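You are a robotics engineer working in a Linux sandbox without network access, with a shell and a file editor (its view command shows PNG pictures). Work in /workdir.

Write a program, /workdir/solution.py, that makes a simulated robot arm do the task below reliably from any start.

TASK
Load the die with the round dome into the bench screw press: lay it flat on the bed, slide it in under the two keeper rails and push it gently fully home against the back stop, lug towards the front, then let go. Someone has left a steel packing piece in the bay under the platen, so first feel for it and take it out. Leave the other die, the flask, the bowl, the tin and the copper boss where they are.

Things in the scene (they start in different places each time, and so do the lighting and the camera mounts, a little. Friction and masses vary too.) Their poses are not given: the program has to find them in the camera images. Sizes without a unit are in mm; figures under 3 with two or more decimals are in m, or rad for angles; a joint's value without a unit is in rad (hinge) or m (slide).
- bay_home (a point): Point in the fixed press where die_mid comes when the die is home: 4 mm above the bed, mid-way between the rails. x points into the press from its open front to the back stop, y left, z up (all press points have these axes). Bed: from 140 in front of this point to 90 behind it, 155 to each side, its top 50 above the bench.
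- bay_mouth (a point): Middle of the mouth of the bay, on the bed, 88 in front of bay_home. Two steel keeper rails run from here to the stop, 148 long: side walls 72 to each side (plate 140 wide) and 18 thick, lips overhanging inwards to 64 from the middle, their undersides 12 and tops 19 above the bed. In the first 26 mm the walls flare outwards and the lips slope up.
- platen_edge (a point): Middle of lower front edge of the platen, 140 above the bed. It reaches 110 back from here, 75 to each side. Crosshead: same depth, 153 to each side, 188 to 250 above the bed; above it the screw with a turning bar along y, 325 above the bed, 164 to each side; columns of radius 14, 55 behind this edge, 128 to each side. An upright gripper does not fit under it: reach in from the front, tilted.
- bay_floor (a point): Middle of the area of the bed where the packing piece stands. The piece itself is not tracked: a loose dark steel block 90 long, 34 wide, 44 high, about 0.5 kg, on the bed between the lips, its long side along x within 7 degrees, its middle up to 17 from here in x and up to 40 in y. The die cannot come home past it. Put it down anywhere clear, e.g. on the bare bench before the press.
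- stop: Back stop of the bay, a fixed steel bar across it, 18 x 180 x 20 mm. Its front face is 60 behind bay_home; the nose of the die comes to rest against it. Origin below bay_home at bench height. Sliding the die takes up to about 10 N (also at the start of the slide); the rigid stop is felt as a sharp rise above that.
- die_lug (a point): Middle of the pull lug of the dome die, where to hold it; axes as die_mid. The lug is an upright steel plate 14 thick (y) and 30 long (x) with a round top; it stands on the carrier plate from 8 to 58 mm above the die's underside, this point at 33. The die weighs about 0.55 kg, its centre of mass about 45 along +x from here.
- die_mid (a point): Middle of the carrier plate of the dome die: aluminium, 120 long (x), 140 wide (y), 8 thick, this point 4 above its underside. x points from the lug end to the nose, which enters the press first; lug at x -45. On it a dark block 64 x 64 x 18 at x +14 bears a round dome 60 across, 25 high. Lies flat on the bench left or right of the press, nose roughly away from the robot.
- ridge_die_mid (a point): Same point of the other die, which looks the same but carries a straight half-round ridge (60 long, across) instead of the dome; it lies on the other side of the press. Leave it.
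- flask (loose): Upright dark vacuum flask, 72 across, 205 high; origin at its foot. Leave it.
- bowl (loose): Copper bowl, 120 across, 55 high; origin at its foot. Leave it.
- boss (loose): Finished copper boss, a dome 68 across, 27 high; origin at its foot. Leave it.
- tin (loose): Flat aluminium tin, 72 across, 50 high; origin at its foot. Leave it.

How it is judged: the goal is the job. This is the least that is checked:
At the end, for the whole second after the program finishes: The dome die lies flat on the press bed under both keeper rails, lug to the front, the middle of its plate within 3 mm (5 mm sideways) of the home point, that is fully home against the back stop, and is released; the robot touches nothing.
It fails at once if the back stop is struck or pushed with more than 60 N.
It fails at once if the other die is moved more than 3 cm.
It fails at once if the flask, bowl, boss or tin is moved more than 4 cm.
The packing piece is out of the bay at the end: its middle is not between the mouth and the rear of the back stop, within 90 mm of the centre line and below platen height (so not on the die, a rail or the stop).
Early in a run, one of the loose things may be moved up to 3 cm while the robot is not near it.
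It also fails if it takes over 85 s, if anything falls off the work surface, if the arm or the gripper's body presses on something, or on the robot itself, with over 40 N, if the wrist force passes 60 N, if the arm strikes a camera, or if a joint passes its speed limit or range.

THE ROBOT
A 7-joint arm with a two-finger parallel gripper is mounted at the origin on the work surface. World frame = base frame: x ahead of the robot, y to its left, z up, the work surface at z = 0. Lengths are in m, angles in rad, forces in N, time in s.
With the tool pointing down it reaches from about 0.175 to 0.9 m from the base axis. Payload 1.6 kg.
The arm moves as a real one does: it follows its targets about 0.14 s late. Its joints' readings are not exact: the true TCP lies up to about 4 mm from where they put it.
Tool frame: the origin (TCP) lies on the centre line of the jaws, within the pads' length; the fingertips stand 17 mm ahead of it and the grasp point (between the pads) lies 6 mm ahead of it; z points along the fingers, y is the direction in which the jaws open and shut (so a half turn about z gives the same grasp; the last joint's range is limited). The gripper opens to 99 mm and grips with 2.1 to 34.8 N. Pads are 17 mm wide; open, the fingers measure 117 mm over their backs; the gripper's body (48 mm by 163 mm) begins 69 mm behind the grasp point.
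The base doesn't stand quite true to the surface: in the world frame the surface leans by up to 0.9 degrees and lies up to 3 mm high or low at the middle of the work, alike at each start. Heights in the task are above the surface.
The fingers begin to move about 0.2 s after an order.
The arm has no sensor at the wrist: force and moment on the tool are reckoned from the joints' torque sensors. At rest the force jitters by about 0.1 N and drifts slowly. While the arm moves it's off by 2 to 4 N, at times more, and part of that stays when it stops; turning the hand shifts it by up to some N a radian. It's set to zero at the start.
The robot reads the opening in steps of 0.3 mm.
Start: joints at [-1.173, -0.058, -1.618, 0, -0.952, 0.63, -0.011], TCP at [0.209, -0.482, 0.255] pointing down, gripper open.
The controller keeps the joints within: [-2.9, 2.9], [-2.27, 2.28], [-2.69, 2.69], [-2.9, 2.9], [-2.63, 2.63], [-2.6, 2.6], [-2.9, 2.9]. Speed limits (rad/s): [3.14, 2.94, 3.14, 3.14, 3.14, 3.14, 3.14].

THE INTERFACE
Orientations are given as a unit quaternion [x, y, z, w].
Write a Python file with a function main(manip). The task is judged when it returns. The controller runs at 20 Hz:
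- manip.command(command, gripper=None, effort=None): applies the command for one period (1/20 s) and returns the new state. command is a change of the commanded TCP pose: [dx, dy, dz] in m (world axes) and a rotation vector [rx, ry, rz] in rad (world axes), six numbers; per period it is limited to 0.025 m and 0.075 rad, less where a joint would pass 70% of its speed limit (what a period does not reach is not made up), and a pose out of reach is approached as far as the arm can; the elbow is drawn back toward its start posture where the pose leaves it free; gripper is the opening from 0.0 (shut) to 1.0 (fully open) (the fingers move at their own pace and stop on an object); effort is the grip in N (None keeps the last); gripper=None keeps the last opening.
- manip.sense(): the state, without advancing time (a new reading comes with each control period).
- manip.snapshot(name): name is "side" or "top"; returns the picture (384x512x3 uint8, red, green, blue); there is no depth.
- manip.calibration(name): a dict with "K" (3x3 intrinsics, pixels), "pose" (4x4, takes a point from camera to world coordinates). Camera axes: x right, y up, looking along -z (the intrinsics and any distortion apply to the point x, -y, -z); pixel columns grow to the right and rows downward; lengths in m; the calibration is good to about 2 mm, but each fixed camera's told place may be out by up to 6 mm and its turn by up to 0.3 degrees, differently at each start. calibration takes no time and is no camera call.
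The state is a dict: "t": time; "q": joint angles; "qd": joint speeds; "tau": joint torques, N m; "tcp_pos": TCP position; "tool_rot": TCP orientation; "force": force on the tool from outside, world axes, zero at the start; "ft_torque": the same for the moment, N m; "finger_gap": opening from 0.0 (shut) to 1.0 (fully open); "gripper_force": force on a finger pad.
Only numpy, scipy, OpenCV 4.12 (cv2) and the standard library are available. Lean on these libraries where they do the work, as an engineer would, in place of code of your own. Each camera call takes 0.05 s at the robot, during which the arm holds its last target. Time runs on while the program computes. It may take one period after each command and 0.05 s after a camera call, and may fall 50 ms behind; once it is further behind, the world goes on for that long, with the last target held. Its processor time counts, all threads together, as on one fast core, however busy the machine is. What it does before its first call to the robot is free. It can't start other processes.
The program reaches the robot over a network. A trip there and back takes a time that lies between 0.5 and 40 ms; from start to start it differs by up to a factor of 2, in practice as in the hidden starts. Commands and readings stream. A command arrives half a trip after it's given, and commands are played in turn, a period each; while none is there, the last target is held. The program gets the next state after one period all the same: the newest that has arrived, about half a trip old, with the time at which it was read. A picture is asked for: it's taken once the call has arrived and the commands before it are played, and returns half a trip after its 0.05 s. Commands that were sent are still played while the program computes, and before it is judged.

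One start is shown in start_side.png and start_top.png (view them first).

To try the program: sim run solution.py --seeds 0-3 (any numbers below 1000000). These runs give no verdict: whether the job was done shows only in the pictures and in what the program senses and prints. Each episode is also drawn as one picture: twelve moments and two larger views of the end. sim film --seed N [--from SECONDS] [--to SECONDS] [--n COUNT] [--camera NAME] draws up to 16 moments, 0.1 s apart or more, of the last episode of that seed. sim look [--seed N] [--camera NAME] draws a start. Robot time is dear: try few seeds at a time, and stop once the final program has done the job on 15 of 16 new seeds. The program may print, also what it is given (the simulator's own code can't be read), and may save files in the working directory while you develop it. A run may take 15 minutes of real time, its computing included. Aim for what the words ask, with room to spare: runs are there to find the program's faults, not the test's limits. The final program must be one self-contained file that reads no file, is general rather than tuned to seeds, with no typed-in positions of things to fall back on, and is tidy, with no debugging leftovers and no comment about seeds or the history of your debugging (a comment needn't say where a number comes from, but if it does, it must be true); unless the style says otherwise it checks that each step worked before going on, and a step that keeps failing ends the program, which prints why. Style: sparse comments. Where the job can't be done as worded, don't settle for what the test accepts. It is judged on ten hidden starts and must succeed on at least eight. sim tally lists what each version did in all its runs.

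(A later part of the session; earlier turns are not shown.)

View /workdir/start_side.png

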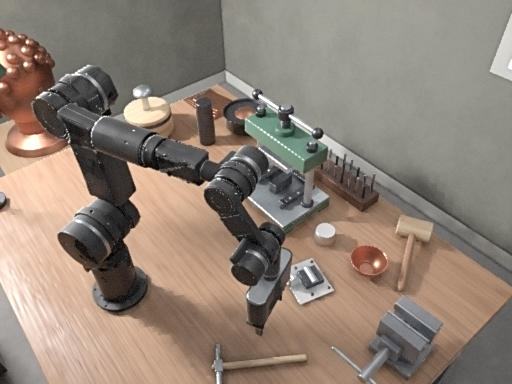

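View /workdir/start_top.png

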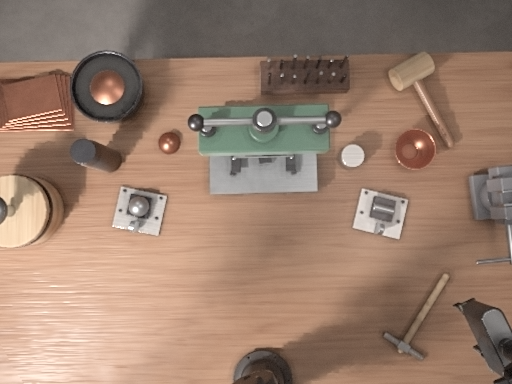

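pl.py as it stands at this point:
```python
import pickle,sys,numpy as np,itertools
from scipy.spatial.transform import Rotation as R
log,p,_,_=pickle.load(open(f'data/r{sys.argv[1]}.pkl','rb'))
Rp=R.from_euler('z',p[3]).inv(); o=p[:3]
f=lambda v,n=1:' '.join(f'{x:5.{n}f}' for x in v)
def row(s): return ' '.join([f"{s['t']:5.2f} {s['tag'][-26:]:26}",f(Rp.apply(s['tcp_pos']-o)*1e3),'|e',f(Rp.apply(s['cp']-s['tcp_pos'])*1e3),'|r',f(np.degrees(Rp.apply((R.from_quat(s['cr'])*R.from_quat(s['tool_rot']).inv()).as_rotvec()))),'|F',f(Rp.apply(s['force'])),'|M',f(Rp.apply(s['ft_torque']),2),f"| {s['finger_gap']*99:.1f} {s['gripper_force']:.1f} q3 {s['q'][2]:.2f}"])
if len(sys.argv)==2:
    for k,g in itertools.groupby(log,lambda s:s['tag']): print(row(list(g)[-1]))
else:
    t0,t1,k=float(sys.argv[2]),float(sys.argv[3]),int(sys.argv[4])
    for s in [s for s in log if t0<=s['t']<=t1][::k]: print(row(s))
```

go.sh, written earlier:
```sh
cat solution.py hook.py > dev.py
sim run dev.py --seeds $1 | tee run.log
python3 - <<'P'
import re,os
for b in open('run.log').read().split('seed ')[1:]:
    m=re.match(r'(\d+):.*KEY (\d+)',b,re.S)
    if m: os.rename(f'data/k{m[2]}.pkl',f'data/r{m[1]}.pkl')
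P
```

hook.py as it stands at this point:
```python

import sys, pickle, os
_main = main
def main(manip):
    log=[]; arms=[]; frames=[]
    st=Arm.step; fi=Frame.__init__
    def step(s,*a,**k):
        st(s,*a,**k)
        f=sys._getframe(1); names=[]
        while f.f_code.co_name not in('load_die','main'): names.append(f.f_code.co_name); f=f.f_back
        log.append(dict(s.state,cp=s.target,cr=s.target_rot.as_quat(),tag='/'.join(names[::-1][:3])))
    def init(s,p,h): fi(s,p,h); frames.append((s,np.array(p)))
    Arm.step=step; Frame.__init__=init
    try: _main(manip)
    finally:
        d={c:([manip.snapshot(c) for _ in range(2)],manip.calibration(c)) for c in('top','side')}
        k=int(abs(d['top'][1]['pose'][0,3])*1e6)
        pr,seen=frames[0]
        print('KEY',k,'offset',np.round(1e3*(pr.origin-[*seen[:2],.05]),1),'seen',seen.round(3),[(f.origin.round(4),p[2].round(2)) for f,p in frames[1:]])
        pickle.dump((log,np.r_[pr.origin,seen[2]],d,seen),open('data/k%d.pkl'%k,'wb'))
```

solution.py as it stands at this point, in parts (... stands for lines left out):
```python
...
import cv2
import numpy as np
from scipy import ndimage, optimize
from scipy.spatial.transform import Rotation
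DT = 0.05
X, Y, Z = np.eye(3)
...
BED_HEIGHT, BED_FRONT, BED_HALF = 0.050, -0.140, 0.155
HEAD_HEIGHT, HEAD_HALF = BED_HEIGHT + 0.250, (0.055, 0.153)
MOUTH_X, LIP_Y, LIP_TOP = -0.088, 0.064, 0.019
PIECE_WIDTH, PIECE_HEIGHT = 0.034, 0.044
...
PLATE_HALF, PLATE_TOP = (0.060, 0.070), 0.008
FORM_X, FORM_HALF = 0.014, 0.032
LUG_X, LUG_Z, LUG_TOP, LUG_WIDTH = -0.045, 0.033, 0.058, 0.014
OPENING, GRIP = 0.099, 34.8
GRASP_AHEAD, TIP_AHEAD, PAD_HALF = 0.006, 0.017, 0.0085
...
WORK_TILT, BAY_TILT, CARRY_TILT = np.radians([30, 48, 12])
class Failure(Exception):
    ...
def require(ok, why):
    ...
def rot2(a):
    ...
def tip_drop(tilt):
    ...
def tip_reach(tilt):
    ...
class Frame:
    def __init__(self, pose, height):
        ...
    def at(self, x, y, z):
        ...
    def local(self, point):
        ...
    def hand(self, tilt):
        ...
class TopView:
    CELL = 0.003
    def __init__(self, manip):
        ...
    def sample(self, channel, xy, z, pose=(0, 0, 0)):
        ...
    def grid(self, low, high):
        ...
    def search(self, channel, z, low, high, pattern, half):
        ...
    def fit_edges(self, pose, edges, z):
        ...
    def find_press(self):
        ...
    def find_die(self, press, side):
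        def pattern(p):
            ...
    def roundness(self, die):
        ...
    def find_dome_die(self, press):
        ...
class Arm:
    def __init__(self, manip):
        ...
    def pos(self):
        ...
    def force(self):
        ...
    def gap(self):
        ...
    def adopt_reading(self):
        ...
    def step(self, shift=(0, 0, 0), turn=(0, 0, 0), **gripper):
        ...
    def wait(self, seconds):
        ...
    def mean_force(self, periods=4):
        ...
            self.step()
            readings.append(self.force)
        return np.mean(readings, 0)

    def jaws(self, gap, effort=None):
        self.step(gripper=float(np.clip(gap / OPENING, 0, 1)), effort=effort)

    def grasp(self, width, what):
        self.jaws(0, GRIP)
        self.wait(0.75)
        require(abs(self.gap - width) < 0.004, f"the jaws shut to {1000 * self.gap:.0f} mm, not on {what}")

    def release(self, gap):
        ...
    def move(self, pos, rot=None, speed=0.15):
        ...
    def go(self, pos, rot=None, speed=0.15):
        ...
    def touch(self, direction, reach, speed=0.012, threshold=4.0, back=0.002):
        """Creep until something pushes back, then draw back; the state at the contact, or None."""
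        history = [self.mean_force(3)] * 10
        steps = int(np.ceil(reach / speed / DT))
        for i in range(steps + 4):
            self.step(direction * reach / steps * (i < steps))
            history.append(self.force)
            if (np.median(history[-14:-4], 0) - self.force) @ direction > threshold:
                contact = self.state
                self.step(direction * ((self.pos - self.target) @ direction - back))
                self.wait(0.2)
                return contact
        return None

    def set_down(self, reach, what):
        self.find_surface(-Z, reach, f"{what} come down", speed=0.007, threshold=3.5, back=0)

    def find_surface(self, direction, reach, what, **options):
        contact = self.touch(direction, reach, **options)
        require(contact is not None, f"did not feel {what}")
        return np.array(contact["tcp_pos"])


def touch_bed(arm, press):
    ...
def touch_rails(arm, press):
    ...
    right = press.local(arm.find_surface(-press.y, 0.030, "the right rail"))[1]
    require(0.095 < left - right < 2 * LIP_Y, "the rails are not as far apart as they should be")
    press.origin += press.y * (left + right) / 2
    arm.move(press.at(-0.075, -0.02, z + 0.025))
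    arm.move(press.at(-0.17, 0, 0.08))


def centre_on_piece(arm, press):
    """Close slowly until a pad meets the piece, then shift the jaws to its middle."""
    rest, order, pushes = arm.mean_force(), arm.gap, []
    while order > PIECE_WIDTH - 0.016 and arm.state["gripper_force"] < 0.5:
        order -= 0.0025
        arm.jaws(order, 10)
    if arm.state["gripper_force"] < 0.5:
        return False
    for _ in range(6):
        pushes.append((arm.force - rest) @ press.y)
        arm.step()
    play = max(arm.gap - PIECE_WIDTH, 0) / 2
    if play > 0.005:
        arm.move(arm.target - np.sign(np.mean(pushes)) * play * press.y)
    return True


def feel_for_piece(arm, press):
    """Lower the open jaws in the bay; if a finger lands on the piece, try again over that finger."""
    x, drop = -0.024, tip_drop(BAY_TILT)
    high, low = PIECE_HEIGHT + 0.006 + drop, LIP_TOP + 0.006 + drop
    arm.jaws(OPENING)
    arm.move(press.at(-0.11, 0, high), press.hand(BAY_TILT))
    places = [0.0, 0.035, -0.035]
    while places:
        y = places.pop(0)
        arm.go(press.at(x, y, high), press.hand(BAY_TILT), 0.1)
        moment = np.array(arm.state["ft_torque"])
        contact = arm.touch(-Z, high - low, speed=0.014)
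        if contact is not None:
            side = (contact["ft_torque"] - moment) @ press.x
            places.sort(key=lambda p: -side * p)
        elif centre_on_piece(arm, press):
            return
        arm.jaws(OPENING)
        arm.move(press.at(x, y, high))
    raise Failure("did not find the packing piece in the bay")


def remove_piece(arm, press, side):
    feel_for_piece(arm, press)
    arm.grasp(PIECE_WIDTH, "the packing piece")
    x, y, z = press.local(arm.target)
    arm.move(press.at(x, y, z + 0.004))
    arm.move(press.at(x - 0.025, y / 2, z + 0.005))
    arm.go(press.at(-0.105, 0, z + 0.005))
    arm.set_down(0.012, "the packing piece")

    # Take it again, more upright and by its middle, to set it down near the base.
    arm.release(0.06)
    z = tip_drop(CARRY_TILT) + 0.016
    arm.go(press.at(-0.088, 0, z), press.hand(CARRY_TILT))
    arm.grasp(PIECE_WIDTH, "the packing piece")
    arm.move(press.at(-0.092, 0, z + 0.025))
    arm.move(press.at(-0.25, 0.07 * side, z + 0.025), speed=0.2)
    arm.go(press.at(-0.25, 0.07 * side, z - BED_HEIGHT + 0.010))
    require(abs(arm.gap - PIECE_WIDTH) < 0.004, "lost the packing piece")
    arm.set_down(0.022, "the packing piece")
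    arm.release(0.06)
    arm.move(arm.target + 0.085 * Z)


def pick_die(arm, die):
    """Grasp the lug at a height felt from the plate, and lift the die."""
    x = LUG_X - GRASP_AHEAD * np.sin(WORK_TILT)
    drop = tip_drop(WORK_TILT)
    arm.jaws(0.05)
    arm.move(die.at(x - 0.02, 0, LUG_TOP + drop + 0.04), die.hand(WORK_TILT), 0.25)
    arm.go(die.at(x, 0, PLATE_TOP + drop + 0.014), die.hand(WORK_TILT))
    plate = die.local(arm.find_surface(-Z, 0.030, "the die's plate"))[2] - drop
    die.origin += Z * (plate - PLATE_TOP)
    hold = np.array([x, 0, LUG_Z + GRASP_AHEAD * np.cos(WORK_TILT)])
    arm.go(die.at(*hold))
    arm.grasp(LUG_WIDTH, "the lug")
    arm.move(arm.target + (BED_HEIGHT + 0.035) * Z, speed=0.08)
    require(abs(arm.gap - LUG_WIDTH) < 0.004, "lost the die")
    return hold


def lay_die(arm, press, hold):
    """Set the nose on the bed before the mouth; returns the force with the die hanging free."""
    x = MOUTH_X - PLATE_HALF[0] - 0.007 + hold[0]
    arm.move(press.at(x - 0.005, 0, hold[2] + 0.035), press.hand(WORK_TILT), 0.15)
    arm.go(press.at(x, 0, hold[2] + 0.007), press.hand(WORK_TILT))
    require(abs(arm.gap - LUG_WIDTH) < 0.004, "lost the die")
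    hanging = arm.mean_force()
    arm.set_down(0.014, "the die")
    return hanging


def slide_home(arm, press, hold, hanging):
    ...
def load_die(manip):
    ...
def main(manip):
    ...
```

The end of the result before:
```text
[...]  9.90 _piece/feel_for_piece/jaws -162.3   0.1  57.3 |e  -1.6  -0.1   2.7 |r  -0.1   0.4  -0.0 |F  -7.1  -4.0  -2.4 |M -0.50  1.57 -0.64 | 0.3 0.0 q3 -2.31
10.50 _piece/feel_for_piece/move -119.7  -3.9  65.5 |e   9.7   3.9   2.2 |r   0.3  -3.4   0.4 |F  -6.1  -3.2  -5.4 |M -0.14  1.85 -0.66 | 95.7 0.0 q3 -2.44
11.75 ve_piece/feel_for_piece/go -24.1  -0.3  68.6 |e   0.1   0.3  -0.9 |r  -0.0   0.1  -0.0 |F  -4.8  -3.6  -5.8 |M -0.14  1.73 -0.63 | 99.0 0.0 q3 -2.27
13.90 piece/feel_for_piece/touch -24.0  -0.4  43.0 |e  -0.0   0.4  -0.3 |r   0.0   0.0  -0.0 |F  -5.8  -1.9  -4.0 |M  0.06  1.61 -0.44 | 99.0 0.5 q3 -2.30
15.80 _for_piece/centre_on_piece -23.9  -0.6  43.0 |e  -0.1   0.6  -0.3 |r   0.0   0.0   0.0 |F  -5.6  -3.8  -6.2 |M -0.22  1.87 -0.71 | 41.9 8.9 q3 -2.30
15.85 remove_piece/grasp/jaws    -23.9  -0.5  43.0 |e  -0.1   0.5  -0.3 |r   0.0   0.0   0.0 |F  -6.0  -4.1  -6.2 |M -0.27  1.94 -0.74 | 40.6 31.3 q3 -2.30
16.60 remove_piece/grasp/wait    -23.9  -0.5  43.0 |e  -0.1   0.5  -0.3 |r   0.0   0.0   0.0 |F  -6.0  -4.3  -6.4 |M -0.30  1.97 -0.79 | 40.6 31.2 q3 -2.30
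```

```bash
cd /workdir; python3 pl.py 0 12.9 16.7 1
```

View /workdir/pics/film_20_0.png

```text
12.90 piece/feel_for_piece/touch -23.5   0.1  56.9 |e  -0.5  -0.1  -3.1 |r  -0.0   0.1  -0.0 |F  -4.5  -2.2  -4.2 |M -0.01  1.49 -0.47 | 99.0 0.5 q3 -2.28
12.95 piece/feel_for_piece/touch -23.6   0.0  56.0 |e  -0.4  -0.0  -2.9 |r  -0.0   0.1  -0.0 |F  -4.4  -3.0  -4.2 |M -0.07  1.44 -0.53 | 99.0 0.5 q3 -2.28
13.00 piece/feel_for_piece/touch -23.7  -0.0  55.3 |e  -0.3   0.0  -2.8 |r  -0.0   0.1  -0.0 |F  -4.1  -2.5  -4.0 |M -0.04  1.39 -0.46 | 99.0 0.5 q3 -2.29
13.05 piece/feel_for_piece/touch -23.7  -0.0  54.5 |e  -0.3   0.0  -2.8 |r  -0.0   0.1  -0.0 |F  -4.0  -2.8  -4.1 |M -0.05  1.39 -0.49 | 99.0 0.5 q3 -2.29
13.10 piece/feel_for_piece/touch -23.7  -0.0  53.8 |e  -0.3   0.0  -2.8 |r  -0.0   0.1  -0.0 |F  -4.1  -2.1  -4.2 |M  0.01  1.39 -0.40 | 99.0 0.5 q3 -2.29
13.15 piece/feel_for_piece/touch -23.8  -0.0  53.1 |e  -0.2   0.0  -2.7 |r  -0.0   0.1  -0.0 |F  -4.1  -2.4  -4.1 |M -0.01  1.41 -0.44 | 99.0 0.5 q3 -2.29
13.20 piece/feel_for_piece/touch -23.8   0.0  52.4 |e  -0.2  -0.0  -2.7 |r  -0.0   0.1  -0.0 |F  -4.6  -2.6  -3.7 |M -0.06  1.44 -0.49 | 99.0 0.5 q3 -2.29
13.25 piece/feel_for_piece/touch -23.8   0.0  51.7 |e  -0.2  -0.0  -2.7 |r  -0.0   0.1  -0.0 |F  -5.1  -3.0  -4.5 |M -0.06  1.59 -0.56 | 99.0 0.5 q3 -2.29
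13.30 piece/feel_for_piece/touch -23.8   0.1  51.0 |e  -0.2  -0.1  -2.7 |r  -0.0   0.1  -0.0 |F  -5.1  -3.9  -4.7 |M -0.16  1.57 -0.64 | 99.0 0.5 q3 -2.29
13.35 piece/feel_for_piece/touch -23.8   0.1  50.3 |e  -0.2  -0.1  -2.7 |r  -0.0   0.1  -0.0 |F  -5.9  -3.5  -3.9 |M -0.15  1.63 -0.66 | 99.0 0.5 q3 -2.29
13.40 piece/feel_for_piece/touch -23.8   0.1  49.6 |e  -0.2  -0.1  -2.7 |r  -0.0   0.1  -0.0 |F  -6.7  -3.2  -4.1 |M -0.11  1.71 -0.66 | 99.0 0.5 q3 -2.29
13.45 piece/feel_for_piece/touch -23.8   0.2  48.8 |e  -0.2  -0.2  -2.7 |r   0.0   0.1  -0.0 |F  -7.1  -2.4  -4.0 |M -0.02  1.76 -0.58 | 99.0 0.5 q3 -2.29
13.50 piece/feel_for_piece/touch -23.8   0.2  48.1 |e  -0.2  -0.2  -2.7 |r  -0.0   0.1  -0.0 |F  -7.0  -2.2  -3.9 |M -0.00  1.73 -0.55 | 99.0 0.6 q3 -2.29
13.55 piece/feel_for_piece/touch -23.8   0.2  47.5 |e  -0.2  -0.2  -2.7 |r  -0.0   0.1  -0.0 |F  -6.8  -1.9  -4.3 |M  0.06  1.75 -0.52 | 99.0 0.6 q3 -2.30
13.60 piece/feel_for_piece/touch -23.8   0.0  46.8 |e  -0.2  -0.0  -2.7 |r   0.0   0.1  -0.0 |F  -6.1  -2.8  -3.9 |M -0.06  1.62 -0.57 | 99.0 0.5 q3 -2.30
13.65 piece/feel_for_piece/touch -23.8  -0.1  46.0 |e  -0.2   0.1  -2.6 |r   0.0   0.1  -0.0 |F  -6.1  -3.5  -5.0 |M -0.14  1.74 -0.68 | 99.0 0.5 q3 -2.30
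13.70 piece/feel_for_piece/touch -23.8  -0.2  45.3 |e  -0.2   0.2  -2.6 |r   0.0   0.1  -0.0 |F  -5.7  -3.3  -4.6 |M -0.10  1.67 -0.63 | 99.0 0.5 q3 -2.30
13.75 piece/feel_for_piece/touch -23.8  -0.2  44.6 |e  -0.2   0.2  -1.9 |r   0.0   0.1  -0.0 |F  -4.9  -2.9  -4.8 |M -0.04  1.56 -0.52 | 99.0 0.5 q3 -2.30
13.80 piece/feel_for_piece/touch -23.8  -0.3  43.9 |e  -0.2   0.3  -1.3 |r   0.0   0.1  -0.0 |F  -4.8  -2.7  -4.5 |M -0.02  1.53 -0.50 | 99.0 0.5 q3 -2.30
13.85 piece/feel_for_piece/touch -23.9  -0.3  43.3 |e  -0.1   0.3  -0.7 |r   0.0   0.0  -0.0 |F  -5.2  -2.5  -4.1 |M -0.02  1.55 -0.51 | 99.0 0.5 q3 -2.30
13.90 piece/feel_for_piece/touch -24.0  -0.4  43.0 |e  -0.0   0.4  -0.3 |r   0.0   0.0  -0.0 |F  -5.8  -1.9  -4.0 |M  0.06  1.61 -0.44 | 99.0 0.5 q3 -2.30
13.95 _for_piece/centre_on_piece -24.0  -0.5  42.9 |e  -0.0   0.5  -0.2 |r   0.0   0.0   0.0 |F  -6.5  -2.0  -4.0 |M  0.02  1.67 -0.49 | 99.0 0.5 q3 -2.30
14.00 _for_piece/centre_on_piece -23.9  -0.5  43.0 |e  -0.1   0.5  -0.3 |r   0.0   0.0   0.0 |F  -6.3  -2.0  -4.2 |M -0.01  1.70 -0.45 | 99.0 0.5 q3 -2.30
14.05 _for_piece/centre_on_piece -23.9  -0.5  43.0 |e  -0.1   0.5  -0.3 |r   0.0   0.0   0.0 |F  -6.6  -2.0  -4.6 |M  0.01  1.76 -0.47 | 99.0 0.5 q3 -2.30
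14.10 _for_piece/centre_on_piece -23.9  -0.5  43.0 |e  -0.1   0.5  -0.3 |r   0.0   0.0   0.0 |F  -6.6  -2.0  -4.5 |M -0.01  1.77 -0.48 | 99.0 0.4 q3 -2.30
14.15 _for_piece/centre_on_piece -23.9  -0.6  43.0 |e  -0.1   0.6  -0.3 |r   0.0   0.0   0.0 |F  -6.4  -1.8  -4.7 |M  0.02  1.76 -0.46 | 99.0 0.5 q3 -2.30
14.20 _for_piece/centre_on_piece -23.9  -0.6  43.0 |e  -0.1   0.6  -0.3 |r   0.0   0.0   0.0 |F  -6.2  -1.9  -4.8 |M  0.00  1.76 -0.47 | 99.0 0.5 q3 -2.30
14.25 _for_piece/centre_on_piece -23.9  -0.7  43.0 |e  -0.1   0.7  -0.3 |r   0.0   0.0   0.0 |F  -6.2  -1.9  -4.5 |M  0.01  1.73 -0.47 | 99.0 0.5 q3 -2.30
14.30 _for_piece/centre_on_piece -23.9  -0.7  43.0 |e  -0.1   0.7  -0.3 |r   0.0   0.0   0.0 |F  -6.1  -1.9  -4.5 |M  0.01  1.71 -0.49 | 99.0 0.5 q3 -2.30
14.35 _for_piece/centre_on_piece -23.9  -0.6  43.0 |e  -0.1   0.6  -0.3 |r  -0.0   0.1   0.0 |F  -6.0  -2.0  -4.6 |M -0.01  1.73 -0.49 | 98.1 0.4 q3 -2.30
14.40 _for_piece/centre_on_piece -24.0  -0.7  42.9 |e  -0.0   0.7  -0.2 |r  -0.0   0.0   0.0 |F  -5.7  -2.5  -4.3 |M -0.06  1.67 -0.57 | 96.0 0.3 q3 -2.30
14.45 _for_piece/centre_on_piece -24.0  -0.7  42.9 |e  -0.0   0.7  -0.2 |r  -0.0   0.0   0.0 |F  -5.9  -2.6  -4.2 |M -0.06  1.67 -0.56 | 93.8 0.4 q3 -2.30
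14.50 _for_piece/centre_on_piece -24.0  -0.7  42.9 |e  -0.0   0.7  -0.2 |r  -0.0   0.0   0.0 |F  -5.8  -2.4  -4.3 |M -0.07  1.66 -0.55 | 91.4 0.4 q3 -2.30
14.55 _for_piece/centre_on_piece -24.0  -0.7  42.9 |e  -0.0   0.7  -0.2 |r  -0.0   0.0   0.0 |F  -6.2  -2.7  -4.6 |M -0.09  1.74 -0.60 | 88.9 0.4 q3 -2.30
14.60 _for_piece/centre_on_piece -24.0  -0.7  42.9 |e  -0.0   0.7  -0.2 |r   0.0   0.0   0.0 |F  -5.9  -2.7  -4.9 |M -0.10  1.78 -0.60 | 86.5 0.4 q3 -2.30
14.65 _for_piece/centre_on_piece -24.0  -0.7  42.9 |e  -0.0   0.7  -0.2 |r   0.0   0.0   0.0 |F  -5.9  -2.8  -5.4 |M -0.07  1.80 -0.58 | 83.7 0.4 q3 -2.30
14.70 _for_piece/centre_on_piece -24.0  -0.6  42.9 |e  -0.0   0.6  -0.2 |r   0.0   0.0   0.0 |F  -5.8  -2.7  -5.3 |M -0.06  1.81 -0.57 | 81.3 0.4 q3 -2.30
14.75 _for_piece/centre_on_piece -24.0  -0.6  42.9 |e  -0.0   0.6  -0.2 |r   0.0   0.0   0.0 |F  -6.0  -2.8  -5.6 |M -0.05  1.83 -0.58 | 78.9 0.4 q3 -2.30
14.80 _for_piece/centre_on_piece -23.9  -0.5  42.9 |e  -0.1   0.5  -0.2 |r   0.0   0.0   0.0 |F  -5.8  -2.8  -5.6 |M -0.06  1.80 -0.56 | 76.4 0.4 q3 -2.30
14.85 _for_piece/centre_on_piece -23.9  -0.5  42.9 |e  -0.1   0.5  -0.3 |r   0.0   0.0   0.0 |F  -5.7  -2.8  -5.6 |M -0.07  1.83 -0.57 | 74.0 0.4 q3 -2.30
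14.90 _for_piece/centre_on_piece -23.9  -0.5  43.0 |e  -0.1   0.5  -0.3 |r   0.0   0.0   0.0 |F  -5.7  -2.8  -5.6 |M -0.08  1.79 -0.57 | 71.2 0.4 q3 -2.30
14.95 _for_piece/centre_on_piece -23.9  -0.5  43.0 |e  -0.1   0.5  -0.3 |r   0.0   0.0   0.0 |F  -5.7  -2.6  -5.9 |M -0.07  1.83 -0.55 | 68.8 0.4 q3 -2.30
15.00 _for_piece/centre_on_piece -23.9  -0.5  43.0 |e  -0.1   0.5  -0.3 |r   0.0   0.0   0.0 |F  -5.8  -2.6  -5.9 |M -0.07  1.85 -0.57 | 66.3 0.4 q3 -2.30
15.05 _for_piece/centre_on_piece -23.9  -0.5  43.0 |e  -0.1   0.5  -0.3 |r   0.0   0.0   0.0 |F  -5.7  -2.8  -5.6 |M -0.11  1.84 -0.57 | 63.9 0.4 q3 -2.30
15.10 _for_piece/centre_on_piece -23.9  -0.5  43.0 |e  -0.1   0.5  -0.3 |r   0.0   0.0   0.0 |F  -5.8  -2.6  -5.6 |M -0.12  1.85 -0.58 | 61.4 0.4 q3 -2.30
15.15 _for_piece/centre_on_piece -23.9  -0.5  43.0 |e  -0.1   0.5  -0.3 |r   0.0   0.0   0.0 |F  -6.4  -2.9  -5.7 |M -0.10  1.88 -0.61 | 59.0 0.4 q3 -2.30
15.20 _for_piece/centre_on_piece -23.9  -0.4  43.0 |e  -0.1   0.4  -0.3 |r   0.0   0.0   0.0 |F  -6.2  -3.1  -5.4 |M -0.16  1.83 -0.62 | 56.2 0.4 q3 -2.30
15.25 _for_piece/centre_on_piece -23.9  -0.4  43.0 |e  -0.1   0.4  -0.3 |r   0.0   0.0   0.0 |F  -6.0  -2.9  -5.4 |M -0.15  1.84 -0.62 | 53.8 0.4 q3 -2.30
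15.30 _for_piece/centre_on_piece -23.9  -0.4  43.0 |e  -0.1   0.4  -0.3 |r   0.0   0.0   0.0 |F  -5.7  -3.1  -5.6 |M -0.16  1.81 -0.61 | 51.3 0.4 q3 -2.30
15.35 _for_piece/centre_on_piece -23.9  -0.4  43.0 |e  -0.1   0.4  -0.3 |r   0.0   0.0   0.0 |F  -5.9  -3.2  -5.7 |M -0.14  1.85 -0.62 | 48.9 0.4 q3 -2.30
15.40 _for_piece/centre_on_piece -23.9  -0.4  43.0 |e  -0.1   0.4  -0.3 |r   0.0   0.0   0.0 |F  -5.9  -3.1  -6.0 |M -0.14  1.88 -0.63 | 46.5 0.4 q3 -2.30
15.45 _for_piece/centre_on_piece -23.9  -0.4  43.0 |e  -0.1   0.4  -0.4 |r   0.0   0.0   0.0 |F  -5.7  -2.8  -5.9 |M -0.12  1.88 -0.61 | 43.7 0.4 q3 -2.30
15.50 _for_piece/centre_on_piece -23.9  -0.5  43.0 |e  -0.1   0.5  -0.3 |r   0.0   0.0   0.0 |F  -5.6  -4.0  -6.0 |M -0.21  1.86 -0.71 | 41.9 9.0 q3 -2.30
15.55 _for_piece/centre_on_piece -23.9  -0.6  43.0 |e  -0.1   0.6  -0.3 |r   0.0   0.0   0.0 |F  -5.8  -3.8  -6.3 |M -0.20  1.90 -0.70 | 41.9 8.9 q3 -2.30
15.60 _for_piece/centre_on_piece -23.9  -0.6  43.0 |e  -0.1   0.6  -0.3 |r   0.0   0.0   0.0 |F  -5.9  -3.9  -5.9 |M -0.20  1.89 -0.72 | 41.9 8.9 q3 -2.30
15.65 _for_piece/centre_on_piece -23.9  -0.6  43.0 |e  -0.1   0.6  -0.3 |r   0.0   0.0   0.0 |F  -5.6  -3.9  -6.0 |M -0.20  1.86 -0.71 | 41.9 8.9 q3 -2.30
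15.70 _for_piece/centre_on_piece -23.9  -0.6  43.0 |e  -0.1   0.6  -0.3 |r   0.0   0.0   0.0 |F  -5.7  -3.8  -6.0 |M -0.20  1.85 -0.72 | 41.9 8.9 q3 -2.30
15.75 _for_piece/centre_on_piece -23.9  -0.6  43.0 |e  -0.1   0.6  -0.3 |r   0.0   0.0   0.0 |F  -5.5  -3.9  -6.2 |M -0.22  1.85 -0.72 | 41.9 8.9 q3 -2.30
15.80 _for_piece/centre_on_piece -23.9  -0.6  43.0 |e  -0.1   0.6  -0.3 |r   0.0   0.0   0.0 |F  -5.6  -3.8  -6.2 |M -0.22  1.87 -0.71 | 41.9 8.9 q3 -2.30
15.85 remove_piece/grasp/jaws    -23.9  -0.5  43.0 |e  -0.1   0.5  -0.3 |r   0.0   0.0   0.0 |F  -6.0  -4.1  -6.2 |M -0.27  1.94 -0.74 | 40.6 31.3 q3 -2.30
15.90 remove_piece/grasp/wait    -23.9  -0.5  43.0 |e  -0.1   0.5  -0.3 |r   0.0   0.0   0.0 |F  -5.8  -3.8  -6.0 |M -0.25  1.90 -0.74 | 40.6 31.2 q3 -2.30
15.95 remove_piece/grasp/wait    -23.9  -0.5  43.0 |e  -0.1   0.5  -0.3 |r   0.0   0.0   0.0 |F  -5.8  -3.6  -6.1 |M -0.24  1.92 -0.74 | 40.6 31.2 q3 -2.30
16.00 remove_piece/grasp/wait    -23.9  -0.5  43.0 |e  -0.1   0.5  -0.3 |r   0.0   0.0   0.0 |F  -5.8  -3.7  -6.2 |M -0.23  1.93 -0.73 | 40.6 31.2 q3 -2.30
16.05 remove_piece/grasp/wait    -23.9  -0.5  43.0 |e  -0.1   0.5  -0.3 |r   0.0   0.0   0.0 |F  -6.0  -3.8  -6.3 |M -0.24  1.91 -0.74 | 40.6 31.2 q3 -2.30
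16.10 remove_piece/grasp/wait    -23.9  -0.5  43.0 |e  -0.1   0.5  -0.3 |r   0.0   0.0   0.0 |F  -5.7  -3.7  -6.1 |M -0.26  1.92 -0.74 | 40.6 31.2 q3 -2.30
16.15 remove_piece/grasp/wait    -23.9  -0.5  43.0 |e  -0.1   0.5  -0.3 |r   0.0   0.0   0.0 |F  -5.9  -3.9  -6.3 |M -0.27  1.94 -0.74 | 40.6 31.2 q3 -2.30
16.20 remove_piece/grasp/wait    -23.9  -0.5  43.0 |e  -0.1   0.5  -0.3 |r   0.0   0.0   0.0 |F  -5.9  -3.9  -6.4 |M -0.26  1.94 -0.75 | 40.6 31.2 q3 -2.30
16.25 remove_piece/grasp/wait    -23.9  -0.5  43.0 |e  -0.1   0.5  -0.3 |r   0.0   0.0   0.0 |F  -5.9  -3.9  -6.4 |M -0.26  1.93 -0.76 | 40.6 31.2 q3 -2.30
16.30 remove_piece/grasp/wait    -23.9  -0.5  43.0 |e  -0.1   0.5  -0.3 |r   0.0   0.0   0.0 |F  -5.9  -4.1  -6.5 |M -0.26  1.96 -0.76 | 40.6 31.2 q3 -2.30
16.35 remove_piece/grasp/wait    -23.9  -0.5  43.0 |e  -0.1   0.5  -0.3 |r   0.0   0.0   0.0 |F  -6.0  -4.0  -6.3 |M -0.28  1.97 -0.78 | 40.6 31.2 q3 -2.30
16.40 remove_piece/grasp/wait    -23.9  -0.5  43.0 |e  -0.1   0.5  -0.3 |r   0.0   0.0   0.0 |F  -6.1  -4.2  -6.5 |M -0.29  1.97 -0.77 | 40.6 31.2 q3 -2.30
16.45 remove_piece/grasp/wait    -23.9  -0.5  43.0 |e  -0.1   0.5  -0.3 |r   0.0   0.0   0.0 |F  -6.1  -4.1  -6.5 |M -0.28  1.98 -0.77 | 40.6 31.2 q3 -2.30
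16.50 remove_piece/grasp/wait    -23.9  -0.5  43.0 |e  -0.1   0.5  -0.3 |r   0.0   0.0   0.0 |F  -6.0  -4.1  -6.6 |M -0.29  1.97 -0.77 | 40.6 31.2 q3 -2.30
16.55 remove_piece/grasp/wait    -23.9  -0.5  43.0 |e  -0.1   0.5  -0.3 |r   0.0   0.0   0.0 |F  -6.1  -4.0  -6.4 |M -0.29  1.97 -0.78 | 40.6 31.2 q3 -2.30
16.60 remove_piece/grasp/wait    -23.9  -0.5  43.0 |e  -0.1   0.5  -0.3 |r   0.0   0.0   0.0 |F  -6.0  -4.3  -6.4 |M -0.30  1.97 -0.79 | 40.6 31.2 q3 -2.30
```

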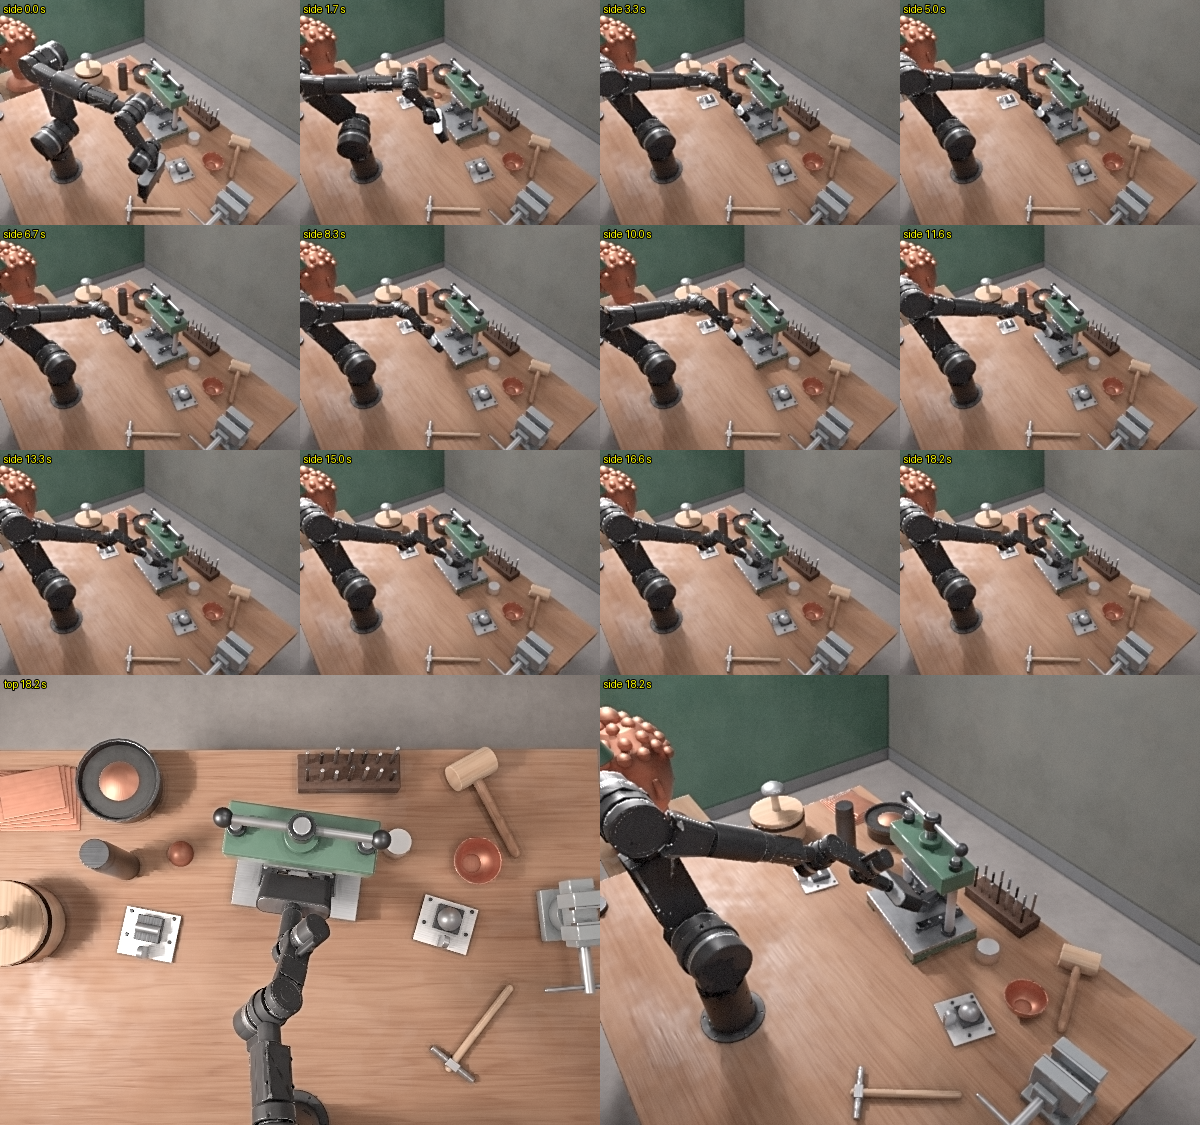

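```bash
cd /workdir; python3 - <<'E'
import pickle,numpy as np
log=pickle.load(open('data/r0.pkl','rb'))[0]
print([round(s['gripper_force'],3) for s in log if 4.6<s['t']<5.3 or 8.4<s['t']<8.9 or 12.2<s['t']<13])
print(sum(s['gripper_force']!=0 for s in log if s['t']<12))
s=open('solution.py').read()
s=s.replace('''        history = [self.mean_force(3)] * 10
''','''        history = [self.mean_force(3)] * 10
        pads_free = self.state["gripper_force"] < 2
''')
s=s.replace('''            if (np.median(history[-14:-4], 0) - self.force) @ direction > threshold:
                contact = self.state
''','''            push = (np.median(history[-14:-4], 0) - self.force) @ direction
            if push > threshold or pads_free and self.state["gripper_force"] > 0.1:
                contact = self.pos
''').replace("the state at the contact, or None","where the contact was, or None").replace('return np.array(contact["tcp_pos"])','return contact')
a=s.index("def centre_on_piece"); b=s.index("def remove_piece")
s=s[:a]+'''def feel_for_piece(arm, press):
    """Lower the open jaws over one half of the bay, or the other if a finger lands on the piece."""
    x, drop = -0.024, tip_drop(BAY_TILT)
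    high, low = PIECE_HEIGHT + 0.006 + drop, LIP_TOP + 0.006 + drop
    arm.jaws(OPENING)
    arm.move(press.at(-0.11, 0.015, high), press.hand(BAY_TILT))
    for y in (0.025, -0.025, 0.0):
        arm.go(press.at(x, y, high), press.hand(BAY_TILT), 0.1)
        landed = arm.touch(-Z, high - low, speed=0.016) is not None
        # Sweeping towards the middle keeps the fingers off the columns.
        if not landed and arm.centre_jaws(-np.copysign(1, y) * press.y, PIECE_WIDTH, 0.025):
            return
        arm.move(press.at(*press.local(arm.target)[:2], high))
    raise Failure("did not find the packing piece in the bay")


'''+s[b:]
s=s.replace('''    def set_down(''','''    def centre_jaws(self, direction, width, speed):
        """Sweep the open jaws until the trailing pad meets what is between them, then centre on it."""
        play = (self.gap - width) / 2
        contact = self.touch(direction, 2 * play + 0.003, speed)
        if contact is not None:
            self.go(self.target + direction * ((contact - self.target) @ direction - play))
        return contact is not None

    def set_down(''')
s=s.replace("abs(self.gap - width) < 0.004","abs(self.gap - width) < 0.2 * width").replace('require(abs(arm.gap - PIECE_WIDTH) < 0.004, "lost the packing piece")','require(arm.holds(PIECE_WIDTH), "lost the packing piece")').replace("abs(arm.gap - LUG_WIDTH) < 0.004","arm.holds(LUG_WIDTH)").replace("require(abs(self.gap - width) < 0.2 * width,","require(self.holds(width),")
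s=s.replace('''    def grasp(''','''    def holds(self, width):
        return abs(self.gap - width) < 0.2 * width and self.state["gripper_force"] > GRIP / 2

    def grasp(''')
s=s.replace("arm.jaws(0.05)","arm.jaws(0.04)")
s=s.replace('''    arm.go(die.at(*hold))
''','''    arm.move(die.at(*hold))
    require(arm.centre_jaws(die.y, LUG_WIDTH, 0.012), "did not feel the lug")
''')
open('solution.py','w').write(s)
h=open('hook.py').read()
h=h.replace("    Arm.step=step;","""    sd=Arm.set_down; shots=[]
    def set_down(s,reach,what):
        if what=='the die' and os.path.exists('SHOT'): shots.append((s.state,{c:([manip.snapshot(c)]*2,manip.calibration(c)) for c in('top','side')}))
        sd(s,reach,what)
    Arm.set_down=set_down
    Arm.step=step;""").replace("d,seen)","d,shots)")
open('hook.py','w').write(h)
E
touch SHOT; bash go.sh 0; python3 pl.py 0
```

```text
[0.0, 0.0, 0.0, 0.0, 0.0, 0.0, 0.725, 3.877, 7.015, 7.507, 1.971, 0.0, 0.0, 0.0, 0.0, 0.0, 0.53, 2.104, 4.617, 5.856, 2.624, 0.275, 0.0, 0.0, 0.0, 0.0, 0.0, 0.0, 0.0, 0.007, 0.452, 0.464, 0.497, 0.578, 0.495, 0.482, 0.498]
11
seed 0: ran (63.37 s, 0.17 s of it while the program computed)
  peaks (forces smoothed over 0.04 s; joint_speed as a share of its limit): {'wrist_N': 21.32, 'joint_speed': 0.56}
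  printed:
    The dome die is home and the packing piece is on the bench.
    KEY 478075 offset [-4.8  1.7  2.9] seen [ 0.668 -0.017 -0.147] [(array([ 0.4932, -0.3827,  0.0054]), np.float64(-0.3))]
seed 0 drawn, picture: /workdir/pics/film_21_0.png
1 run
 0.38 touch_bed/jaws             -381.1 -527.7 202.2 |e   0.0  -0.0  -0.0 |r   0.0  -0.0  -0.0 |F  -0.0  -0.1   0.1 |M -0.01  0.00  0.01 | 99.0 0.0 q3 -1.62
 2.77 touch_bed/move             -139.6  -7.7  68.5 |e   4.6   6.8  -1.3 |r  -0.2  -0.4   0.7 |F  -7.3  -2.9  -4.5 |M -0.27  1.75 -0.56 | 0.3 0.0 q3 -2.24
 3.33 touch_bed/go/move          -119.7  -1.5  38.2 |e   4.7   0.6  -6.1 |r   0.0  -0.1   0.0 |F  -7.1  -3.5  -4.4 |M -0.33  1.74 -0.61 | 0.3 0.0 q3 -2.23
 3.67 touch_bed/go/wait          -114.6  -1.3  33.3 |e  -0.4   0.3  -1.1 |r  -0.0   0.1   0.0 |F  -8.0  -3.3  -4.9 |M -0.29  1.89 -0.62 | 0.3 0.0 q3 -2.22
 5.38 uch_bed/find_surface/touch -114.9  -1.4  20.1 |e  -0.1   0.5   0.9 |r   0.0   0.1  -0.0 |F  -7.6  -3.5  -4.2 |M -0.35  1.75 -0.61 | 0.3 0.0 q3 -2.23
 6.38 touch_bed/move             -165.6  -1.1  29.8 |e  -9.2   0.2  -0.8 |r  -0.0   0.0  -0.0 |F  -5.5  -2.9  -4.0 |M -0.29  1.41 -0.46 | 0.3 0.0 q3 -2.34
 6.83 touch_bed/go/move          -172.5  -1.2  10.8 |e   1.7   0.2  -5.8 |r   0.1  -0.1  -0.0 |F  -7.2  -3.1  -4.6 |M -0.26  1.76 -0.57 | 0.3 0.0 q3 -2.37
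 7.17 touch_bed/go/wait          -170.7  -1.2   5.4 |e  -0.1   0.3  -0.4 |r   0.0   0.0  -0.0 |F  -7.7  -2.7  -3.6 |M -0.26  1.71 -0.56 | 0.3 0.0 q3 -2.37
 8.97 uch_bed/find_surface/touch -156.4  -1.3   5.7 |e  -1.4   0.4  -0.7 |r  -0.1   0.1   0.1 |F  -6.9  -4.3  -3.7 |M -0.46  1.64 -0.65 | 0.3 0.0 q3 -2.34
 9.93 touch_bed/move             -162.6  -0.8  52.8 |e  -1.3  -0.2   7.2 |r  -0.1   0.3  -0.0 |F  -6.4  -4.2  -1.9 |M -0.56  1.46 -0.61 | 0.3 0.0 q3 -2.32
 9.97 _piece/feel_for_piece/jaws -162.3  -0.8  57.3 |e  -1.6  -0.1   2.7 |r  -0.1   0.4  -0.0 |F  -7.3  -5.3  -3.1 |M -0.64  1.66 -0.74 | 0.3 0.0 q3 -2.31
10.57 _piece/feel_for_piece/move -119.5   7.1  65.7 |e   9.5   7.0   2.0 |r   0.3  -3.3   0.4 |F  -5.6  -3.9  -5.2 |M -0.22  1.71 -0.69 | 95.7 0.0 q3 -2.44
11.82 ve_piece/feel_for_piece/go -24.0  23.7  68.6 |e  -0.0   0.4  -0.9 |r  -0.0   0.1   0.0 |F  -4.4  -3.2  -5.8 |M -0.11  1.71 -0.58 | 99.0 0.0 q3 -2.27
13.78 piece/feel_for_piece/touch -24.0  23.9  43.0 |e   0.0   0.2  -0.3 |r   0.0   0.0  -0.0 |F  -4.8  -3.8  -5.9 |M -0.20  1.71 -0.67 | 99.0 0.0 q3 -2.29
16.18 feel_for_piece/centre_jaws -23.9  31.2  43.0 |e  -0.1   0.7  -0.3 |r   0.0   0.0   0.0 |F  -5.7  -2.7  -6.0 |M -0.05  1.85 -0.57 | 99.0 0.0 q3 -2.29
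16.23 remove_piece/grasp/jaws    -23.9  31.1  43.1 |e  -0.1   0.8  -0.4 |r   0.0   0.1   0.1 |F  -5.6  -2.7  -5.8 |M -0.07  1.80 -0.58 | 99.0 0.0 q3 -2.29
16.98 remove_piece/grasp/wait    -23.9  31.3  43.0 |e  -0.1   0.6  -0.3 |r   0.0   0.0   0.0 |F  -6.2  -3.4  -6.2 |M -0.14  1.94 -0.71 | 33.9 34.2 q3 -2.28
17.82 remove_piece/move          -43.3  18.9  48.0 |e  -5.7  -3.4  -0.3 |r   0.0   0.0   0.1 |F  -6.2  -2.6 -10.9 |M -0.07  2.72 -0.57 | 33.9 34.3 q3 -2.33
18.43 remove_piece/go/move       -95.1   0.4  48.0 |e  -9.9  -1.3  -0.3 |r   0.0   0.0   0.2 |F  -6.0  -4.1 -10.4 |M -0.27  2.61 -0.73 | 33.9 34.3 q3 -2.46
18.77 remove_piece/go/wait       -104.5  -1.4  47.8 |e  -0.5   0.4  -0.1 |r   0.0   0.0   0.0 |F  -5.3  -3.0 -11.7 |M -0.08  2.67 -0.60 | 33.9 34.3 q3 -2.48
20.18 ve_piece/set_down/set_down -104.7  -1.1  43.2 |e  -0.3   0.2  -0.0 |r  -0.0   0.1  -0.0 |F  -4.1  -1.9  -6.8 |M -0.04  1.84 -0.43 | 33.9 34.3 q3 -2.50
20.23 remove_piece/release/jaws  -104.9  -1.3  43.2 |e  -0.1   0.4  -0.0 |r  -0.0   0.1  -0.0 |F  -4.7  -2.3  -7.7 |M -0.07  1.96 -0.49 | 33.9 34.3 q3 -2.50
20.73 remove_piece/release/wait  -104.3  -0.9  44.4 |e  -0.7   0.0  -1.2 |r  -0.0   0.1  -0.0 |F  -3.7  -2.7  -5.9 |M -0.06  1.56 -0.50 | 59.9 0.0 q3 -2.50
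21.77 remove_piece/go/move       -87.3  -1.5  34.9 |e  -0.7   0.6  -0.5 |r   0.0   2.6   0.1 |F  -6.8  -2.0  -2.1 |M -0.23  1.39 -0.39 | 59.9 0.0 q3 -1.90
22.12 remove_piece/go/wait       -88.6  -1.3  35.2 |e   0.6   0.3  -0.8 |r   0.0   0.1  -0.0 |F  -8.1  -3.1  -1.8 |M -0.43  1.53 -0.44 | 59.9 0.0 q3 -1.86
22.18 remove_piece/grasp/jaws    -88.3  -1.2  35.5 |e   0.3   0.3  -1.1 |r   0.0   0.1  -0.0 |F  -8.1  -3.5  -1.7 |M -0.49  1.52 -0.44 | 59.9 0.0 q3 -1.86
22.93 remove_piece/grasp/wait    -87.2  -1.1  35.7 |e  -0.8   0.2  -1.3 |r  -0.0   0.1  -0.0 |F  -9.6  -2.9   4.5 |M -0.40  1.57 -0.43 | 33.9 34.4 q3 -1.86
24.32 remove_piece/move          -237.4  63.5  60.6 |e -12.6   5.6  -1.2 |r  -0.1   0.0  -0.1 |F  -8.7  -4.4  -5.8 |M -0.74  1.80 -0.45 | 33.9 34.4 q3 -2.15
24.98 remove_piece/go/move       -251.1  67.8   2.9 |e   1.1   1.2  -8.5 |r   0.1  -0.2   0.0 |F  -7.2  -4.0  -8.5 |M -0.55  1.70 -0.44 | 33.9 34.4 q3 -2.23
25.32 remove_piece/go/wait       -249.1  69.0  -4.3 |e  -0.9   0.1  -1.3 |r  -0.0   0.2  -0.0 |F  -8.6  -2.9  -7.9 |M -0.41  1.90 -0.48 | 33.9 34.4 q3 -2.24
27.27 ve_piece/set_down/set_down -249.3  68.9 -14.6 |e  -0.7   0.2  -0.0 |r  -0.0   0.1  -0.0 |F  -7.1  -4.0  -7.5 |M -0.53  1.58 -0.43 | 33.9 34.4 q3 -2.25
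27.32 remove_piece/release/jaws  -249.5  68.8 -14.5 |e  -0.5   0.3  -0.1 |r   0.0   0.1  -0.0 |F  -6.8  -3.9  -7.8 |M -0.50  1.58 -0.43 | 33.9 34.4 q3 -2.25
27.82 remove_piece/release/wait  -249.5  68.8 -13.8 |e  -0.5   0.3  -0.8 |r  -0.0   0.1  -0.0 |F  -8.0  -4.0  -2.6 |M -0.53  1.53 -0.44 | 59.9 0.0 q3 -2.25
28.52 remove_piece/move          -248.2  69.4  61.5 |e  -1.8  -0.4   8.9 |r  -0.1   0.4  -0.0 |F  -7.7  -4.3  -1.7 |M -0.62  1.45 -0.45 | 59.9 0.0 q3 -2.18
28.57 touch_rails/jaws           -248.2  69.4  66.4 |e  -1.8  -0.3   4.0 |r  -0.1   0.4  -0.0 |F  -6.6  -4.1  -2.5 |M -0.55  1.38 -0.44 | 59.9 0.0 q3 -2.17
29.73 touch_rails/move           -99.1  16.1  59.5 |e   9.1  -2.1   0.4 |r   0.0  -1.1   0.1 |F  -6.4  -2.7  -4.2 |M -0.22  1.60 -0.51 | 0.3 0.0 q3 -2.13
30.32 touch_rails/go/move        -61.3  29.0  30.9 |e   6.3   4.0  -5.9 |r   0.0  -0.0  -0.0 |F  -5.9  -4.1  -4.2 |M -0.47  1.50 -0.59 | 0.3 0.0 q3 -2.08
30.68 touch_rails/go/wait        -54.7  32.6  26.3 |e  -0.3   0.4  -1.4 |r  -0.0   0.1   0.0 |F  -6.4  -3.4  -3.4 |M -0.34  1.54 -0.56 | 0.3 0.0 q3 -2.06
33.27 h_rails/find_surface/touch -54.5  56.0  25.6 |e  -0.5  -1.2  -0.6 |r  -0.0   0.1  -0.0 |F  -7.0  -3.7  -3.1 |M -0.43  1.61 -0.60 | 0.3 0.0 q3 -2.05
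33.98 touch_rails/go/move        -54.5 -28.6  25.9 |e  -0.5 -12.6  -0.9 |r  -0.0   0.1   0.1 |F  -6.8  -4.3  -5.5 |M -0.32  1.75 -0.60 | 0.3 0.0 q3 -2.09
34.33 touch_rails/go/wait        -54.7 -41.0  25.6 |e  -0.3  -0.1  -0.6 |r   0.0   0.1  -0.0 |F  -6.6  -2.9  -3.7 |M -0.28  1.57 -0.52 | 0.3 0.0 q3 -2.09
36.17 h_rails/find_surface/touch -54.8 -56.4  25.5 |e  -0.2   1.5  -0.5 |r   0.0   0.1   0.0 |F  -6.6  -3.8  -2.4 |M -0.45  1.48 -0.59 | 0.3 0.0 q3 -2.09
37.48 touch_rails/move           -158.4  -2.8  77.6 |e -11.6   2.8   2.4 |r  -0.0   0.1  -0.0 |F  -6.4  -3.6  -3.3 |M -0.39  1.48 -0.53 | 0.3 0.0 q3 -2.28
37.68 pick_die/jaws              -168.6  -0.3  81.6 |e  -1.4   0.3  -1.6 |r  -0.0   0.2  -0.0 |F  -7.4  -4.6  -3.9 |M -0.54  1.72 -0.69 | 0.3 0.0 q3 -2.30
39.23 pick_die/move              -182.1 -366.7  65.1 |e   0.9 -11.3   1.8 |r  -0.2  -0.2  -0.1 |F  -6.8  -3.1  -4.3 |M -0.19  1.58 -0.57 | 40.0 0.0 q3 -2.15
39.88 pick_die/go/move           -165.0 -379.8   2.0 |e   3.5  -1.3 -11.0 |r  -0.2  -0.1  -0.1 |F  -5.6  -1.4  -4.7 |M  0.11  1.46 -0.41 | 40.0 0.0 q3 -2.14
40.23 pick_die/go/wait           -160.9 -381.7  -7.4 |e  -0.5   0.6  -1.6 |r   0.1   0.1  -0.0 |F  -5.5  -3.1  -4.6 |M -0.17  1.47 -0.54 | 40.0 0.0 q3 -2.14
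41.78 ick_die/find_surface/touch -161.5 -381.4 -19.4 |e   0.1   0.3   1.0 |r  -0.0   0.1   0.1 |F  -6.0  -1.6  -4.4 |M  0.04  1.50 -0.44 | 40.0 0.0 q3 -2.14
42.18 pick_die/move              -161.5 -381.7 -12.2 |e   0.1   0.6   2.9 |r   0.0   0.1   0.0 |F  -5.2  -2.6  -5.4 |M -0.03  1.45 -0.46 | 40.0 0.0 q3 -2.14
43.93 pick_die/centre_jaws/touch -159.5 -368.6  -8.9 |e  -0.2  -0.9  -0.3 |r   0.0   0.0  -0.1 |F  -5.6  -2.9  -4.6 |M -0.14  1.47 -0.52 | 40.0 0.0 q3 -2.15
44.68 pick_die/centre_jaws/go    -161.3 -380.7  -9.1 |e  -0.0   0.3  -0.1 |r  -0.0   0.0   0.0 |F  -6.6  -2.3  -4.5 |M -0.04  1.60 -0.53 | 40.0 0.0 q3 -2.14
44.73 pick_die/grasp/jaws        -161.3 -380.7  -9.1 |e  -0.1   0.3  -0.2 |r  -0.0   0.0   0.0 |F  -6.8  -2.3  -4.9 |M -0.04  1.63 -0.53 | 40.0 0.0 q3 -2.14
45.48 pick_die/grasp/wait        -161.2 -380.6  -8.9 |e  -0.2   0.2  -0.4 |r   0.0   0.1  -0.0 |F  -5.6  -3.4  -7.0 |M -0.16  1.66 -0.56 | 13.8 34.8 q3 -2.14
46.58 pick_die/move              -160.8 -381.0  71.8 |e  -0.5   0.6   4.0 |r   0.1   0.1  -0.0 |F  -4.5  -2.5  -9.0 |M  0.01  2.00 -0.44 | 13.8 34.8 q3 -2.08
49.18 lay_die/move               -208.4  -3.7  73.5 |e   0.4   3.7  -0.3 |r  -0.1   0.0  -0.0 |F  -8.2  -3.3  -8.4 |M -0.41  2.51 -0.63 | 13.8 34.8 q3 -2.38
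49.68 lay_die/go/move            -204.8  -0.5  51.4 |e   1.8   0.5  -6.2 |r   0.0  -0.1   0.0 |F  -6.9  -3.0 -10.3 |M -0.26  2.46 -0.57 | 13.8 34.8 q3 -2.40
50.03 lay_die/go/wait            -202.7  -0.3  45.9 |e  -0.3   0.3  -0.7 |r  -0.0   0.1  -0.0 |F  -6.3  -3.9  -8.6 |M -0.44  2.24 -0.58 | 13.8 34.8 q3 -2.40
50.23 lay_die/mean_force         -202.4  -0.2  46.3 |e  -0.6   0.2  -1.1 |r  -0.0   0.2  -0.0 |F  -5.9  -3.8  -8.9 |M -0.41  2.26 -0.57 | 13.8 34.8 q3 -2.40
52.14 lay_die/set_down/set_down  -202.1  -0.4  38.5 |e  -0.9   0.4  -0.1 |r   0.0   0.2  -0.0 |F  -6.5  -4.4  -7.6 |M -0.37  1.95 -0.67 | 13.8 34.8 q3 -2.41
59.79 slide_home                 -51.5  -0.4  38.7 |e   0.5   0.4   0.1 |r   0.0  -0.3   0.1 |F -25.4  -1.3   6.9 |M  0.11  3.35 -0.40 | 13.8 34.8 q3 -2.06
60.09 wait                       -51.5  -0.3  38.8 |e   0.5   0.3   0.0 |r  -0.0  -0.1   0.0 |F -10.7  -2.9  -6.4 |M -0.17  2.42 -0.52 | 13.8 34.8 q3 -2.06
60.14 release/jaws               -51.5  -0.3  38.7 |e   0.5   0.3   0.1 |r  -0.0  -0.1   0.0 |F -11.9  -2.5  -5.2 |M -0.09  2.46 -0.46 | 13.8 34.8 q3 -2.06
60.64 release/wait               -48.6   0.3  40.9 |e  -2.4  -0.3  -2.1 |r  -0.1   0.4  -0.0 |F  -6.7  -3.3  -5.6 |M -0.23  1.76 -0.55 | 44.9 0.0 q3 -2.06
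61.39 go/move                    -128.4  -0.3  95.0 |e -12.6   0.3   3.8 |r  -0.1   0.5   0.0 |F  -8.4  -3.5  -3.9 |M -0.31  1.87 -0.63 | 44.9 0.0 q3 -2.20
61.74 go/wait                    -140.5  -0.6  98.3 |e  -0.5   0.6   0.4 |r   0.0  -0.0   0.0 |F  -7.1  -3.8  -5.5 |M -0.34  1.80 -0.63 | 44.9 0.0 q3 -2.21
```

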